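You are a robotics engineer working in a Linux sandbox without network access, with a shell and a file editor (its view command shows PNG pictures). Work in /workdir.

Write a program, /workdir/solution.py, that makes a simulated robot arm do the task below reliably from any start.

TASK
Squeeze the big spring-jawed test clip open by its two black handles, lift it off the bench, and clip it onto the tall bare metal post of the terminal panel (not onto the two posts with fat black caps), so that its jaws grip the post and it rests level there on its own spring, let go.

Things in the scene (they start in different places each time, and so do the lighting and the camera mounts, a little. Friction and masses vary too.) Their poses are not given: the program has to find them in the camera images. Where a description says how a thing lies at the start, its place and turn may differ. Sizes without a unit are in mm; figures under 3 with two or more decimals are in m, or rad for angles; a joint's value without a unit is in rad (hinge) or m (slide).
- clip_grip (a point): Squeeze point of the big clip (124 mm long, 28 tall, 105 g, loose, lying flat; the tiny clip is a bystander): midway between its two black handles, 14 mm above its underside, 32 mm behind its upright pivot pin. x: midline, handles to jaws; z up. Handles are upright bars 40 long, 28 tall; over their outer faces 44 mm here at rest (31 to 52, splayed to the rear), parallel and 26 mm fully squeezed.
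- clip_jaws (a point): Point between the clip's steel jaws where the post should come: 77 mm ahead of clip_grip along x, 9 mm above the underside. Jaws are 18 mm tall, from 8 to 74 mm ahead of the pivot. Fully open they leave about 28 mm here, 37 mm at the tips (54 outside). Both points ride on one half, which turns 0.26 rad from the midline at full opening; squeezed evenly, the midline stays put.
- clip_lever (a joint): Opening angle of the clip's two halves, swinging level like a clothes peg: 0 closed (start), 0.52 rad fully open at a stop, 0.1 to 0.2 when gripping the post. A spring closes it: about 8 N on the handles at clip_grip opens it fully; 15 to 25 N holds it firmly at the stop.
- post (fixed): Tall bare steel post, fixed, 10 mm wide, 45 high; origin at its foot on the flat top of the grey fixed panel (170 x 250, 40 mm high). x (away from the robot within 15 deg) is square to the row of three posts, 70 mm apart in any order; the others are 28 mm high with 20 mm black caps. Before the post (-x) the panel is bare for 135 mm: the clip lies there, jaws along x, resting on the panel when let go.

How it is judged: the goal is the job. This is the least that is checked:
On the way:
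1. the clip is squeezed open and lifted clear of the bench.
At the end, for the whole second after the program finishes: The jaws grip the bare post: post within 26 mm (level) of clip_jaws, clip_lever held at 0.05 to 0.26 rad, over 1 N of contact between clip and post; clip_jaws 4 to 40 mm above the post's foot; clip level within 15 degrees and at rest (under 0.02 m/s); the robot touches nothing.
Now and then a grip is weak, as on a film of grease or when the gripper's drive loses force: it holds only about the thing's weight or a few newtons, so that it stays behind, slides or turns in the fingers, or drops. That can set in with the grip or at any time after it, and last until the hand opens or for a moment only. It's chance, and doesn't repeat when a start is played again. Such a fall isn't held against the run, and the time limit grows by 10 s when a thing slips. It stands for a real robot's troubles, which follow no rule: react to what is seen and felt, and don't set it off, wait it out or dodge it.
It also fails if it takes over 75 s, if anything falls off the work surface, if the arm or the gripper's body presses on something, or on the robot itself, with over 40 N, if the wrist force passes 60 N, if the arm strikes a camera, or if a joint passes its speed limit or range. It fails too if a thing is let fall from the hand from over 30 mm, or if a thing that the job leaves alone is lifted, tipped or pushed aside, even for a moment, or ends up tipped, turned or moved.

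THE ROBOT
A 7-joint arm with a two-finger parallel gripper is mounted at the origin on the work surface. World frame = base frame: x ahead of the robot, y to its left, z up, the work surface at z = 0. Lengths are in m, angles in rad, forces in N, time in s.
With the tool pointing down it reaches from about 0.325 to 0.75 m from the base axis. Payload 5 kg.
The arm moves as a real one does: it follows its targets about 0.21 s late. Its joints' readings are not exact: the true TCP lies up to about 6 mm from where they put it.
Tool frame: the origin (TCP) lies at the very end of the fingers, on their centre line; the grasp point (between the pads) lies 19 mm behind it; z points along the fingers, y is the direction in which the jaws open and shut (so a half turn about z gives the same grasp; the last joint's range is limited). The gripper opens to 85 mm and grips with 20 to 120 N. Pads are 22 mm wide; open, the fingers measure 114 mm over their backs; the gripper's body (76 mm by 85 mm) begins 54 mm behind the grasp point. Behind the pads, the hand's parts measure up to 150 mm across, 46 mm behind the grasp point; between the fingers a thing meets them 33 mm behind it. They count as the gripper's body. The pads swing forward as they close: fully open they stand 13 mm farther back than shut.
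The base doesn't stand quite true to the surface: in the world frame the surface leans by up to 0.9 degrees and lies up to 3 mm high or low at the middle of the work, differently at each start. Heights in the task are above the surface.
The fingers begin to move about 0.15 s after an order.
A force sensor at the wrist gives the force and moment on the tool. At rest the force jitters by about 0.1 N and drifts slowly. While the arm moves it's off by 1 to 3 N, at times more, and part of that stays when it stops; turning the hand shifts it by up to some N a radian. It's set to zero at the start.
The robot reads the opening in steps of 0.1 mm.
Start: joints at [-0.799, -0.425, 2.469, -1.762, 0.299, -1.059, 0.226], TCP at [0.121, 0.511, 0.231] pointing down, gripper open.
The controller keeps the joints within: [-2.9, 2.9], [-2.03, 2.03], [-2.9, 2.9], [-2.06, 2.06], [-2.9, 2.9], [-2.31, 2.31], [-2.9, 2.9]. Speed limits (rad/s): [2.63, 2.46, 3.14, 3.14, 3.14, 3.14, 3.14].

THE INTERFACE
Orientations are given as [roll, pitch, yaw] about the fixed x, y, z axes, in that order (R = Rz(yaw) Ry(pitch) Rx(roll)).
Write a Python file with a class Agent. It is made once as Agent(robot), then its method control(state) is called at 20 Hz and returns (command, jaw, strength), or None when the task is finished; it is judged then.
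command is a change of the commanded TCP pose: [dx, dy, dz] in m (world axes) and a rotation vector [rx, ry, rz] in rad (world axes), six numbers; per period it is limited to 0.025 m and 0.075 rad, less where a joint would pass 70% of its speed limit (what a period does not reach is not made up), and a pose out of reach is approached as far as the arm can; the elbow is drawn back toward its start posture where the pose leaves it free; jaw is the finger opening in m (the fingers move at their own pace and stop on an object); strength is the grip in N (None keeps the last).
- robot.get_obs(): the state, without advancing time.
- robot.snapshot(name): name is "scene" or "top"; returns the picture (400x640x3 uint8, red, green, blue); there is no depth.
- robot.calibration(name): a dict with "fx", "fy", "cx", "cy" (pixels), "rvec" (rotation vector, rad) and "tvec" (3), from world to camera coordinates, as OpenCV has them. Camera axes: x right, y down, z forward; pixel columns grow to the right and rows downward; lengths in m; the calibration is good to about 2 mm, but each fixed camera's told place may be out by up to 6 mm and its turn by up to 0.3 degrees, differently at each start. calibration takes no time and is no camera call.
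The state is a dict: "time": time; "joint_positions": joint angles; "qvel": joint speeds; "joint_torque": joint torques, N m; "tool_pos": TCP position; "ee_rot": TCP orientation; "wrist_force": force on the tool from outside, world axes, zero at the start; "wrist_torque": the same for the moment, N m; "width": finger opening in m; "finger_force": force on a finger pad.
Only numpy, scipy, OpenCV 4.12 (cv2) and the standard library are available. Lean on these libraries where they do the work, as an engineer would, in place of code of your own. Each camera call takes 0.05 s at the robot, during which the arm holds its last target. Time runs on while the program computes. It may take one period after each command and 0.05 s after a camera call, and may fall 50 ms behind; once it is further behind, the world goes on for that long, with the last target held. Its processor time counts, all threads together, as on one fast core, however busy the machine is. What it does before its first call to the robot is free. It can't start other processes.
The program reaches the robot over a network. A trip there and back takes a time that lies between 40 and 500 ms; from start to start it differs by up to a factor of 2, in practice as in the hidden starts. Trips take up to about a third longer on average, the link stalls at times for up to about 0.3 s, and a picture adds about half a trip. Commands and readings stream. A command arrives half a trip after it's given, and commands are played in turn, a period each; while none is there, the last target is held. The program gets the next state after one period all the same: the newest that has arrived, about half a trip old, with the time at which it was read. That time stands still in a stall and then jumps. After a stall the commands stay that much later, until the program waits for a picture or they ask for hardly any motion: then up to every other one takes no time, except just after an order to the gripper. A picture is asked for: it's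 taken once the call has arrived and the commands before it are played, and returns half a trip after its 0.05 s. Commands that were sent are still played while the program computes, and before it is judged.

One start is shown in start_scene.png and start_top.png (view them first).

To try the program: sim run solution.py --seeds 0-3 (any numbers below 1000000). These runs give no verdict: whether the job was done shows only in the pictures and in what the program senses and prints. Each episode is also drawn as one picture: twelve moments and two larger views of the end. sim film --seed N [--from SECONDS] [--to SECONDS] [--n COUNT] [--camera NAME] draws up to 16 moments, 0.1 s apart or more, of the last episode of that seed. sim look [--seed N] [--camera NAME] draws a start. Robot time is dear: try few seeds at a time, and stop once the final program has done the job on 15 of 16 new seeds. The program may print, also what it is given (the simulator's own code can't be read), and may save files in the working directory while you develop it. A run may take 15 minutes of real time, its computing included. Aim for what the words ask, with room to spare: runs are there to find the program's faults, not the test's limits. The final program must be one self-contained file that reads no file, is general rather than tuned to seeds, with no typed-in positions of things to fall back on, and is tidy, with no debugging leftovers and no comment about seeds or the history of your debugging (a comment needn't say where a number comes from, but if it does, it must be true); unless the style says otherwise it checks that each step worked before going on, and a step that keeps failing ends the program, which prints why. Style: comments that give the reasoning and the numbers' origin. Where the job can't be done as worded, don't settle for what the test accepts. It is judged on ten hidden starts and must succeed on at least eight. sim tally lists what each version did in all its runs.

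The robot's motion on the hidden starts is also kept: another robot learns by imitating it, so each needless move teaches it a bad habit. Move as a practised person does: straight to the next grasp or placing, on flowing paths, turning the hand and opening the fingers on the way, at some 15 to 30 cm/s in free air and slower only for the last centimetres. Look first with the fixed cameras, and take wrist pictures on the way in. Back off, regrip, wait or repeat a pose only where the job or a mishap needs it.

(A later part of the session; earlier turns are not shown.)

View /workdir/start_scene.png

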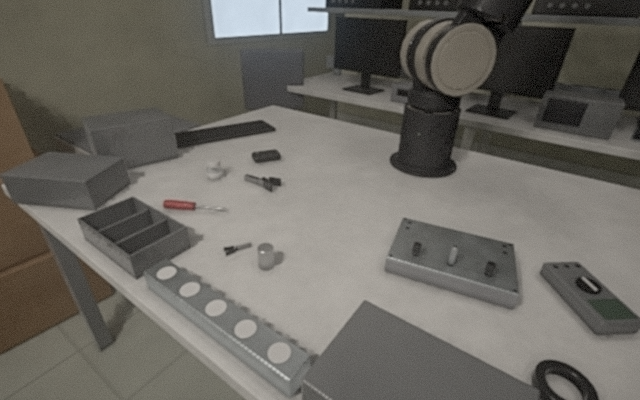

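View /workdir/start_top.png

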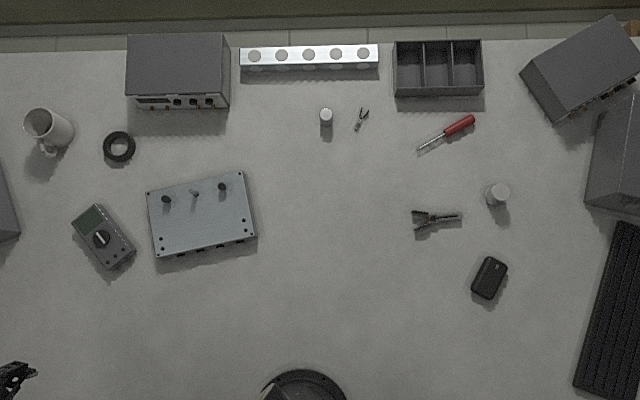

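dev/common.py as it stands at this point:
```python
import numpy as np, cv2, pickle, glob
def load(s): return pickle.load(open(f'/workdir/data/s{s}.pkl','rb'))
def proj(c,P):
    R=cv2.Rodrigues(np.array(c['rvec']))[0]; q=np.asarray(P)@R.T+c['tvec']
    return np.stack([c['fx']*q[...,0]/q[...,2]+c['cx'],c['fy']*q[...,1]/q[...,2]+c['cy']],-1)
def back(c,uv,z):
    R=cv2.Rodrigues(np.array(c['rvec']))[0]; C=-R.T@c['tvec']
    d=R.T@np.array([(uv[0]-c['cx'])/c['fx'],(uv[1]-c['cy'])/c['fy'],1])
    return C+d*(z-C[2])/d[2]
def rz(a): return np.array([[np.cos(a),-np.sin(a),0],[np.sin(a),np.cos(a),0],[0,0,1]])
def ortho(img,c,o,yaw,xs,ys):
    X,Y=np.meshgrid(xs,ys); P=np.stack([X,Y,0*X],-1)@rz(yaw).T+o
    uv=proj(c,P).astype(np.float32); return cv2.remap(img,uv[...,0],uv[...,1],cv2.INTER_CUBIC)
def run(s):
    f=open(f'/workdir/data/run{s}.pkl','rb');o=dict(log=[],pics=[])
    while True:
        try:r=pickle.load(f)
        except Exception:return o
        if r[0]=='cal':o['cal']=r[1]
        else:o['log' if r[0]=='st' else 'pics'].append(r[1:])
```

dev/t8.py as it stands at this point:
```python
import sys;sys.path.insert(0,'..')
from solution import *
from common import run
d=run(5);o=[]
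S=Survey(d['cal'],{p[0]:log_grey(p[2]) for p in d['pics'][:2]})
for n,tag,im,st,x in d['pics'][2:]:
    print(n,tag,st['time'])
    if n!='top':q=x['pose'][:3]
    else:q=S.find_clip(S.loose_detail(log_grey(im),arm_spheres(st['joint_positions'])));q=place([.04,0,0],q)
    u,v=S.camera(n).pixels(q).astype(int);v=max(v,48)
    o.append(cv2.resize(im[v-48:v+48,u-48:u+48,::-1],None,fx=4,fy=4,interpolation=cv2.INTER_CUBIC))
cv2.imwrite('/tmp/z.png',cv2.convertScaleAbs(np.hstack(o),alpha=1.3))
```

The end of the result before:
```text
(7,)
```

```bash
cd /workdir && sed -i 's/sample(telling, pixels + shift)\[:, 0\]/sample(telling, pixels + shift)/' dev/solution_dev.py && cd dev && python - <<'E'
from solution_dev import *
from common import run
for s in (100,101,102,71,7,60):
    d=run(s);S=Survey(d['cal'],{p[0]:log_grey(p[2]) for p in d['pics'][:2]})
    n,tag,im,st,x=[p for p in d['pics'][2:] if p[0]=='scene'][-1]
    hand=hand_pose(st['tool_pos'],Rotation.from_euler('xyz',st['ee_rot']).as_matrix(),x['pose'][3])
    S.sight_hand(log_grey(im),hand);print((S.hand_error*1e3).round(1))
E
cd .. && sed '/#DEV$/d' dev/solution_dev.py > solution.py && python -m py_compile solution.py && sim run solution.py --seeds 104-107
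```

```text
clip [ 0.514 -0.272  0.     0.899] [0.21 0.2  0.25]
hand [0.7 1.7] 0.08 0.2
[ 0.3  1.3 -2.1]
clip [ 4.920e-01 -2.290e-01  1.000e-03 -3.112e+00] [0.43 0.42 0.79]
hand [ 0.4 -0.8] 0.08 0.16
[-0.5  0.3  1.1]
clip [ 0.556 -0.186  0.     2.951] [0.37 0.32 0.45]
hand [0.7 0.3] 0.08 0.21
[-0.2  1.  -0.2]
clip [ 5.410e-01 -2.750e-01  1.000e-03  2.078e+00] [0.17 0.21 0.15]
hand [ 1.2 -1.5] 0.15 0.31
[-1.   1.2  2. ]
clip [ 0.499 -0.352 -0.003 -0.109] [0.35 0.45 0.52]
hand [ 0.2 -0.4] 0.21 0.72
[-0.2  0.2  0.5]
clip [ 0.647 -0.214  0.    -2.975] [0.35 0.27 0.35]
hand [ 0.6 -0.4] 0.38 0.86
[-0.6  0.7  0.6]
seed 104: ran (16.39 s, 0.28 s of it while the program computed)
  peaks (forces smoothed over 0.04 s; joint_speed as a share of its limit): {'wrist_N': 12.1, 'joint_speed': 0.24}
  printed:
    The clip is on the post.
seed 105: ran (17.96 s, 0.35 s of it while the program computed)
  peaks (forces smoothed over 0.04 s; joint_speed as a share of its limit): {'wrist_N': 11.85, 'joint_speed': 0.45}
  printed:
    The clip is on the post.
seed 106: ran (18.14 s, 0.3 s of it while the program computed)
  peaks (forces smoothed over 0.04 s; joint_speed as a share of its limit): {'wrist_N': 10.8, 'joint_speed': 0.27}
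  printed:
    The clip is on the post.
seed 107: ran (16.27 s, 0.28 s of it while the program computed)
  peaks (forces smoothed over 0.04 s; joint_speed as a share of its limit): {'wrist_N': 10.52, 'joint_speed': 0.28}
  printed:
    The clip is on the post.
seed 104 drawn, picture: /workdir/pics/film_56_104.png
seed 105 drawn, picture: /workdir/pics/film_56_105.png
seed 106 drawn, picture: /workdir/pics/film_56_106.png
seed 107 drawn, picture: /workdir/pics/film_56_107.png
4 run
```

```bash
cd /workdir && cat > dev/ends.py <<'E'
import sys,cv2,numpy as np
rows=[]
for f in sys.argv[1:]:
    im=cv2.imread(f);top=im[675:,:600];sc=im[675:,600:]
    a=cv2.resize(top[130:310,90:370],None,fx=2,fy=2,interpolation=cv2.INTER_CUBIC)
    b=cv2.resize(sc[200:344,250:474],None,fx=2.5,fy=2.5,interpolation=cv2.INTER_CUBIC)
    r=cv2.convertScaleAbs(np.hstack([a,b]),alpha=1.35);cv2.putText(r,f.split('_')[-1][:-4],(5,22),0,.8,(0,0,255),2);rows.append(r)
while len(rows)%2:rows.append(rows[0]*0)
cv2.imwrite('/tmp/z.png',np.vstack([np.hstack(rows[i:i+2]) for i in range(0,len(rows),2)]))
E
python dev/ends.py pics/film_56_10[4-7].png
```

View /tmp/z.png

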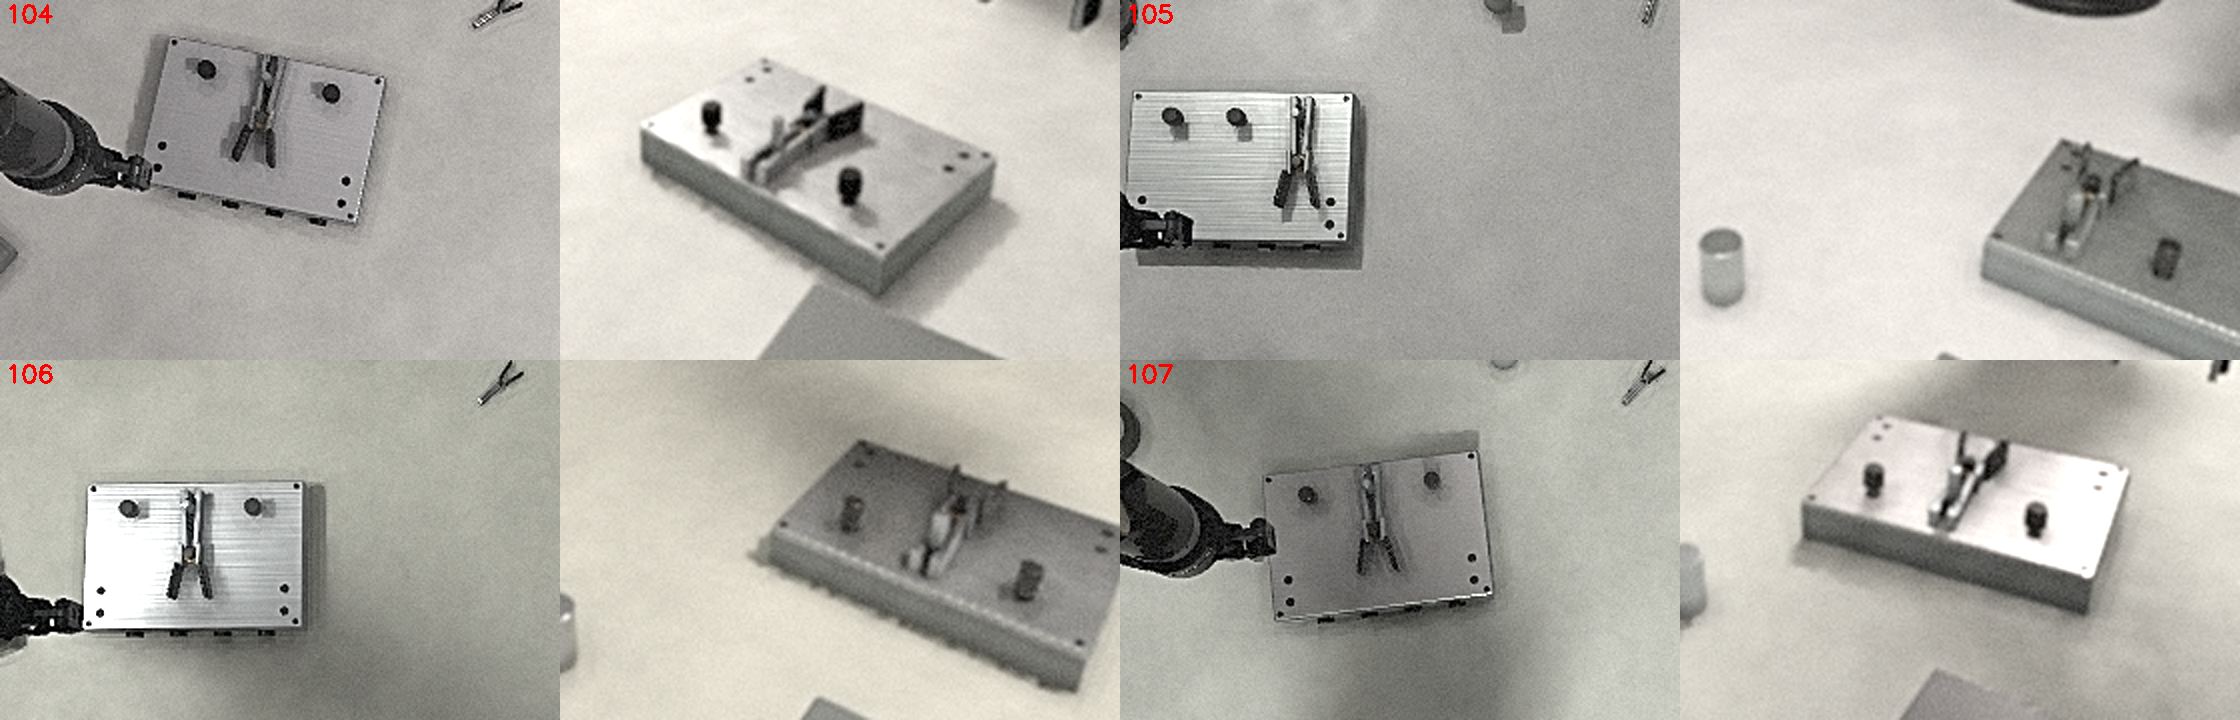

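```bash
cd /workdir && sim run solution.py --seeds 108-113 | tee /tmp/o.txt; python dev/ends.py $(grep -o '/workdir/pics/[a-z_0-9]*.png' /tmp/o.txt)
```

View /tmp/z.png

```text
seed 108: ran (17.31 s, 0.34 s of it while the program computed)
  peaks (forces smoothed over 0.04 s; joint_speed as a share of its limit): {'wrist_N': 13.38, 'joint_speed': 0.39}
  printed:
    The clip is on the post.
seed 109: ran (19.47 s, 0.36 s of it while the program computed)
  peaks (forces smoothed over 0.04 s; joint_speed as a share of its limit): {'wrist_N': 13.13, 'joint_speed': 0.31}
  printed:
    The clip is on the post.
seed 110: ran (18.02 s, 0.39 s of it while the program computed)
  peaks (forces smoothed over 0.04 s; joint_speed as a share of its limit): {'wrist_N': 13.33, 'joint_speed': 0.34}
  printed:
    The clip is on the post.
seed 111: ran (17.24 s, 0.3 s of it while the program computed)
  peaks (forces smoothed over 0.04 s; joint_speed as a share of its limit): {'wrist_N': 11.6, 'joint_speed': 0.25}
  printed:
    The clip is on the post.
seed 112: ran (15.92 s, 0.27 s of it while the program computed)
  peaks (forces smoothed over 0.04 s; joint_speed as a share of its limit): {'wrist_N': 12.8, 'joint_speed': 0.26}
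  printed:
    The clip is on the post.
seed 113: ran (18.95 s, 0.35 s of it while the program computed)
  peaks (forces smoothed over 0.04 s; joint_speed as a share of its limit): {'wrist_N': 11.96, 'joint_speed': 0.44}
  printed:
    The clip is on the post.
seed 108 drawn, picture: /workdir/pics/film_62_108.png
seed 109 drawn, picture: /workdir/pics/film_62_109.png
seed 110 drawn, picture: /workdir/pics/film_62_110.png
seed 111 drawn, picture: /workdir/pics/film_62_111.png
seed 112 drawn, picture: /workdir/pics/film_62_112.png
seed 113 drawn, picture: /workdir/pics/film_62_113.png
6 run
```

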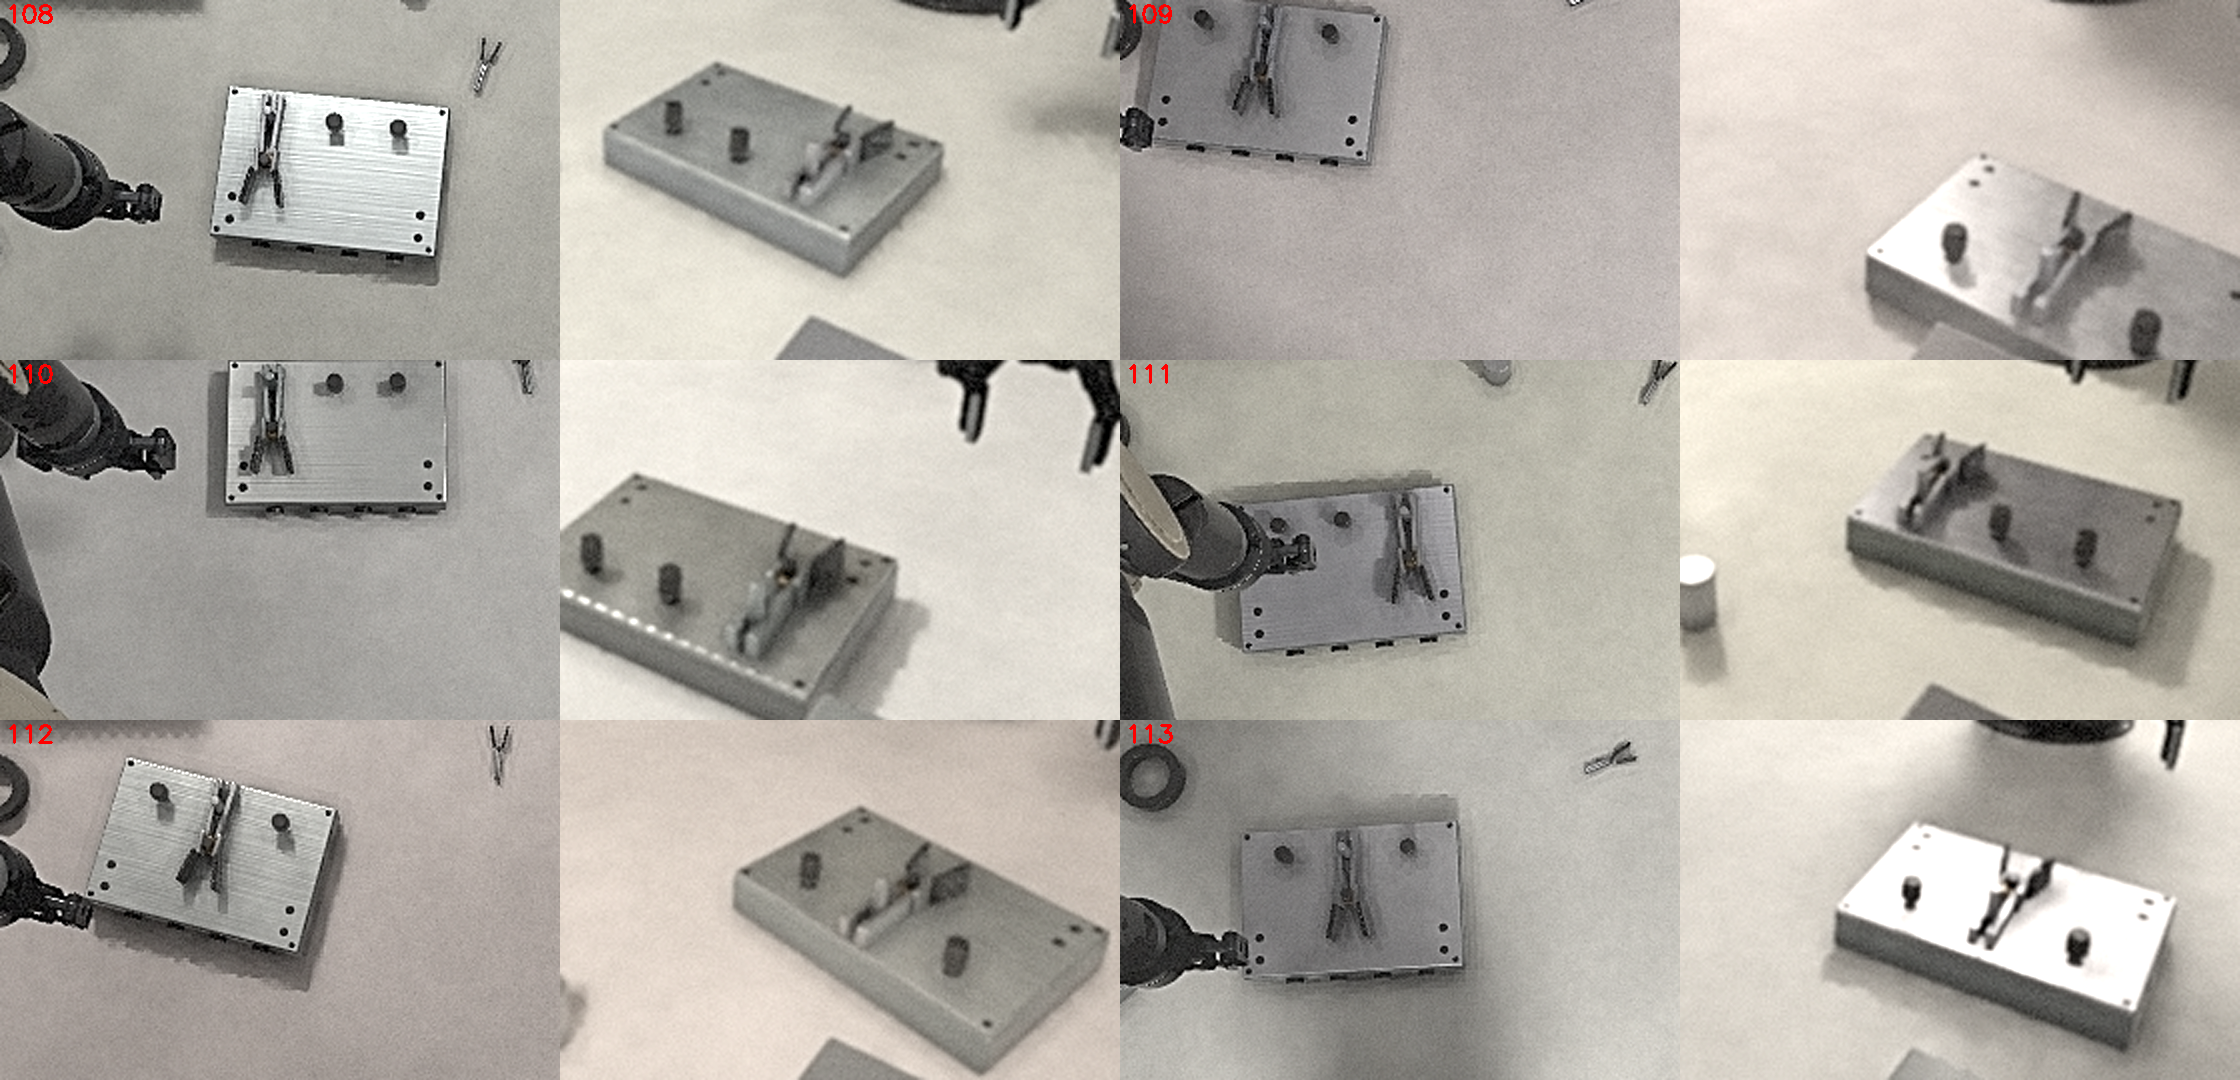

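```bash
cd /workdir && sim run solution.py --seeds 114-119 | tee /tmp/o.txt; python dev/ends.py $(grep -o '/workdir/pics/[a-z_0-9]*.png' /tmp/o.txt); sim tally
```

View /tmp/z.png

```text
seed 114: ran (17.85 s, 0.36 s of it while the program computed)
  peaks (forces smoothed over 0.04 s; joint_speed as a share of its limit): {'wrist_N': 12.74, 'joint_speed': 0.32}
  printed:
    The clip is on the post.
seed 115: ran (15.18 s, 0.36 s of it while the program computed)
  peaks (forces smoothed over 0.04 s; joint_speed as a share of its limit): {'wrist_N': 11.82, 'joint_speed': 0.22}
  printed:
    The clip is on the post.
seed 116: ran (17.91 s, 0.35 s of it while the program computed)
  peaks (forces smoothed over 0.04 s; joint_speed as a share of its limit): {'wrist_N': 16.52, 'joint_speed': 0.25}
  printed:
    The clip is on the post.
seed 117: ran (16.67 s, 0.32 s of it while the program computed)
  peaks (forces smoothed over 0.04 s; joint_speed as a share of its limit): {'wrist_N': 14.02, 'joint_speed': 0.39}
  printed:
    The clip is on the post.
seed 118: ran (18.02 s, 0.37 s of it while the program computed)
  peaks (forces smoothed over 0.04 s; joint_speed as a share of its limit): {'wrist_N': 11.1, 'joint_speed': 0.23}
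  printed:
    The clip is on the post.
seed 119: ran (17.52 s, 0.22 s of it while the program computed)
  peaks (forces smoothed over 0.04 s; joint_speed as a share of its limit): {'wrist_N': 10.34, 'joint_speed': 0.23}
  printed:
    The clip is on the post.
seed 114 drawn, picture: /workdir/pics/film_68_114.png
seed 115 drawn, picture: /workdir/pics/film_68_115.png
seed 116 drawn, picture: /workdir/pics/film_68_116.png
seed 117 drawn, picture: /workdir/pics/film_68_117.png
seed 118 drawn, picture: /workdir/pics/film_68_118.png
seed 119 drawn, picture: /workdir/pics/film_68_119.png
6 run
version 1, capture.py: 12 runs, on seeds 0-11; peak wrist force 0 N, highest fall 0 mm, largest shift of a thing to be left alone 0 mm
version 2, dev/v0.py: 3 runs, on seeds 0-1,5; peak wrist force 61 N, highest fall 0 mm, largest shift of a thing to be left alone 0 mm
version 3, dev/ext.py: 1 runs, on seeds 1; peak wrist force 2 N, highest fall 0 mm, largest shift of a thing to be left alone 0 mm
version 4, dev/logged.py: 6 runs, on seeds 1,4,20-21,29,91; peak wrist force 19 N, highest fall 0 mm, largest shift of a thing to be left alone 0 mm
version 5, dev/logged.py: 6 runs, on seeds 0,3,7,29,91,94; peak wrist force 16 N, highest fall 0 mm, largest shift of a thing to be left alone 0 mm
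version 6, dev/logged.py: 6 runs, on seeds 0-5; peak wrist force 75 N, highest fall 43 mm, largest shift of a thing to be left alone 0 mm
version 7, dev/logged.py: 5 runs, on seeds 0-2,4-5; peak wrist force 60 N, highest fall 40 mm, largest shift of a thing to be left alone 2 mm
version 8, dev/logged.py: 2 runs, on seeds 0,5; peak wrist force 26 N, highest fall 92 mm, largest shift of a thing to be left alone 0 mm
version 9, dev/logged.py: 4 runs, on seeds 53,60,71,86; peak wrist force 15 N, highest fall 0 mm, largest shift of a thing to be left alone 0 mm
version 10, solution.py: 4 runs, on seeds 100-103; peak wrist force 21 N, highest fall 0 mm, largest shift of a thing to be left alone 0 mm
version 11, dev/logged.py: 3 runs, on seeds 100-102; peak wrist force 12 N, highest fall 0 mm, largest shift of a thing to be left alone 0 mm
version 12, solution.py as it stands: 16 runs, on seeds 104-119; peak wrist force 16 N, highest fall 0 mm, largest shift of a thing to be left alone 0 mm
```

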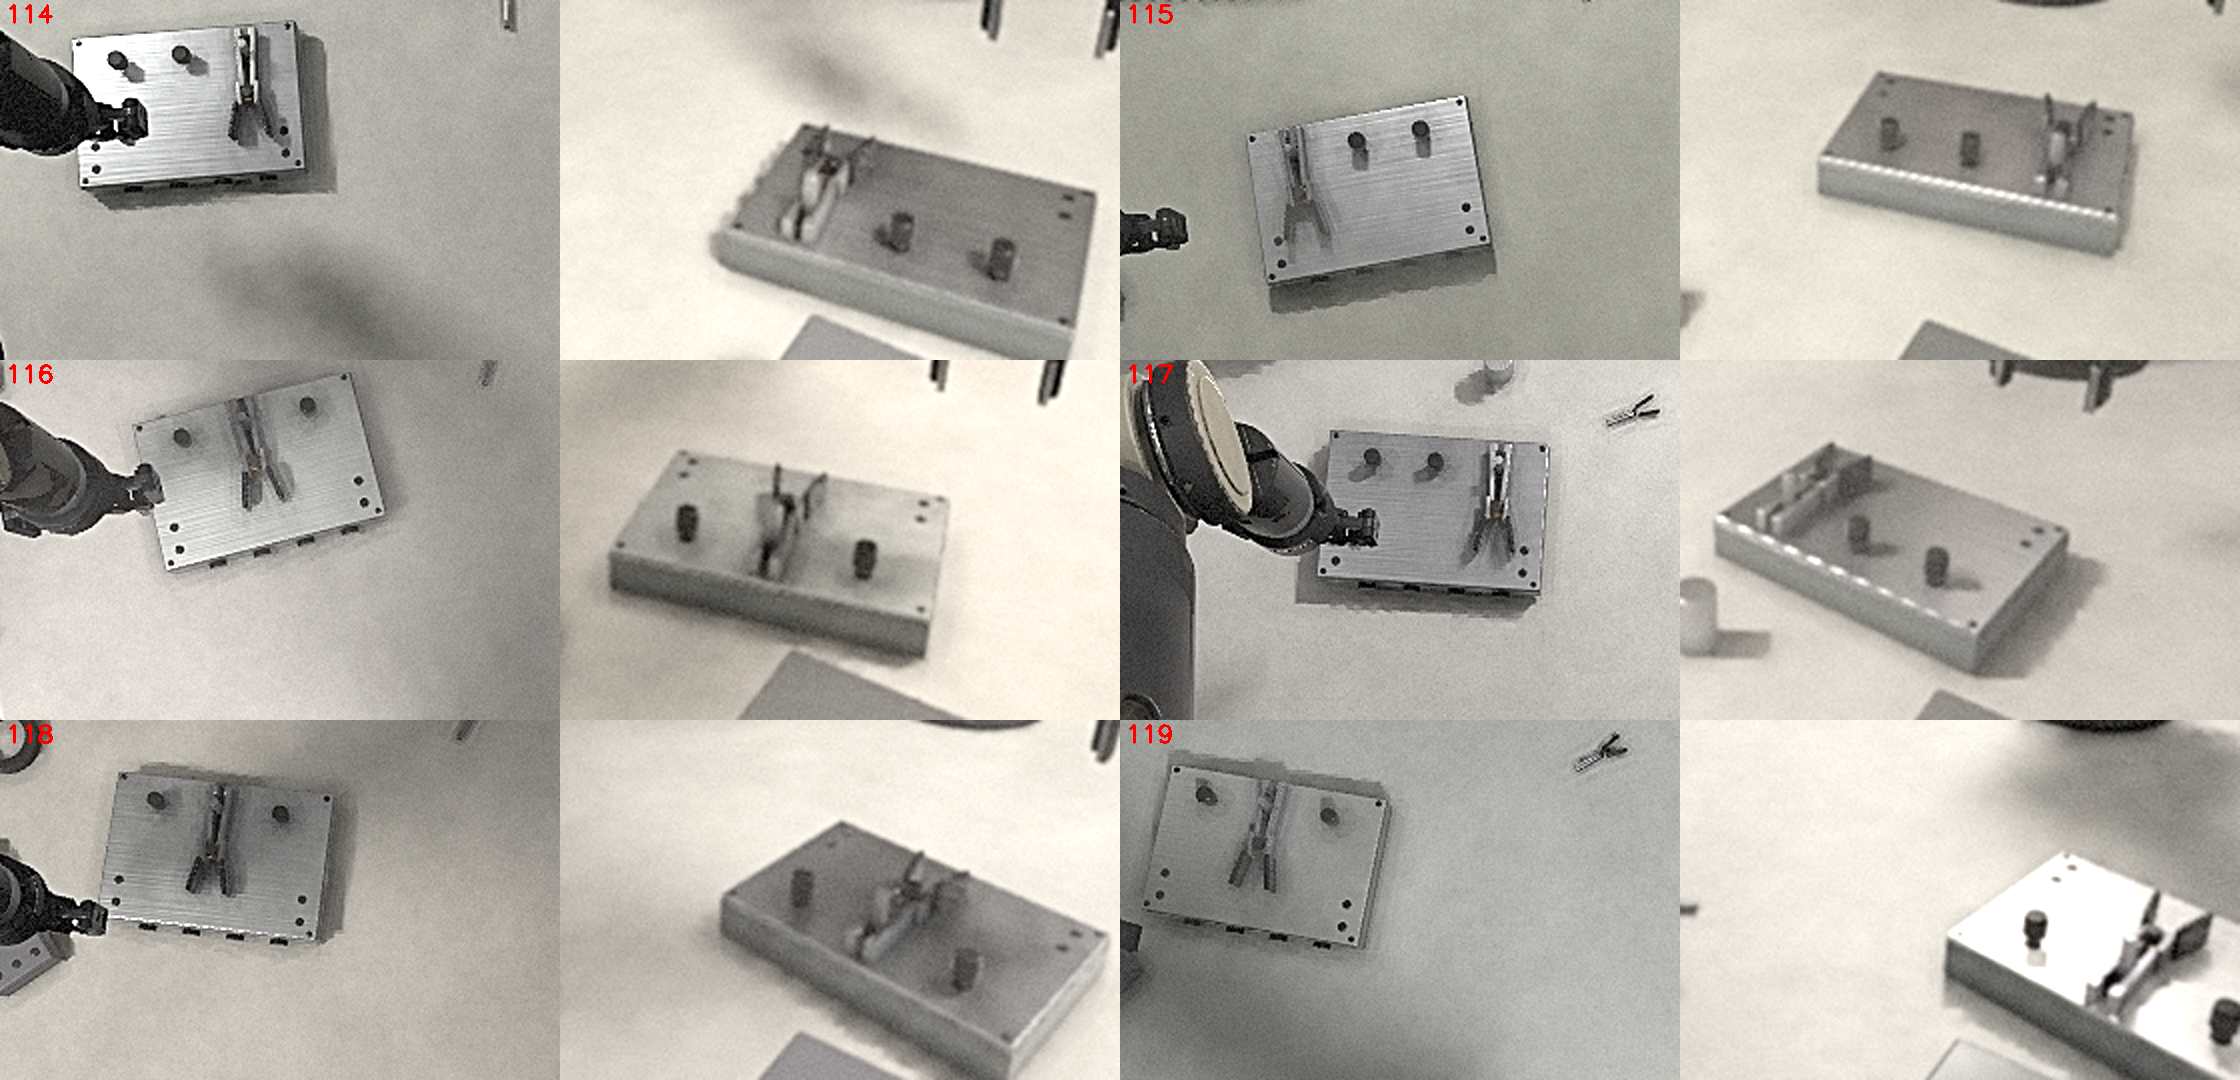

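```bash
cd /workdir && grep -n -i 'seed\|#DEV\|open(\|pickle\|TODO' solution.py; grep -n '^import\|^from' solution.py; grep -c print solution.py; sim tally | tail -1
```

```text
12:import itertools
14:import cv2
15:import numpy as np
16:from scipy.ndimage import convolve1d
17:from scipy.optimize import least_squares, minimize
18:from scipy.spatial.transform import Rotation
5
version 12, solution.py as it stands: 16 runs, on seeds 104-119; peak wrist force 16 N, highest fall 0 mm, largest shift of a thing to be left alone 0 mm
```

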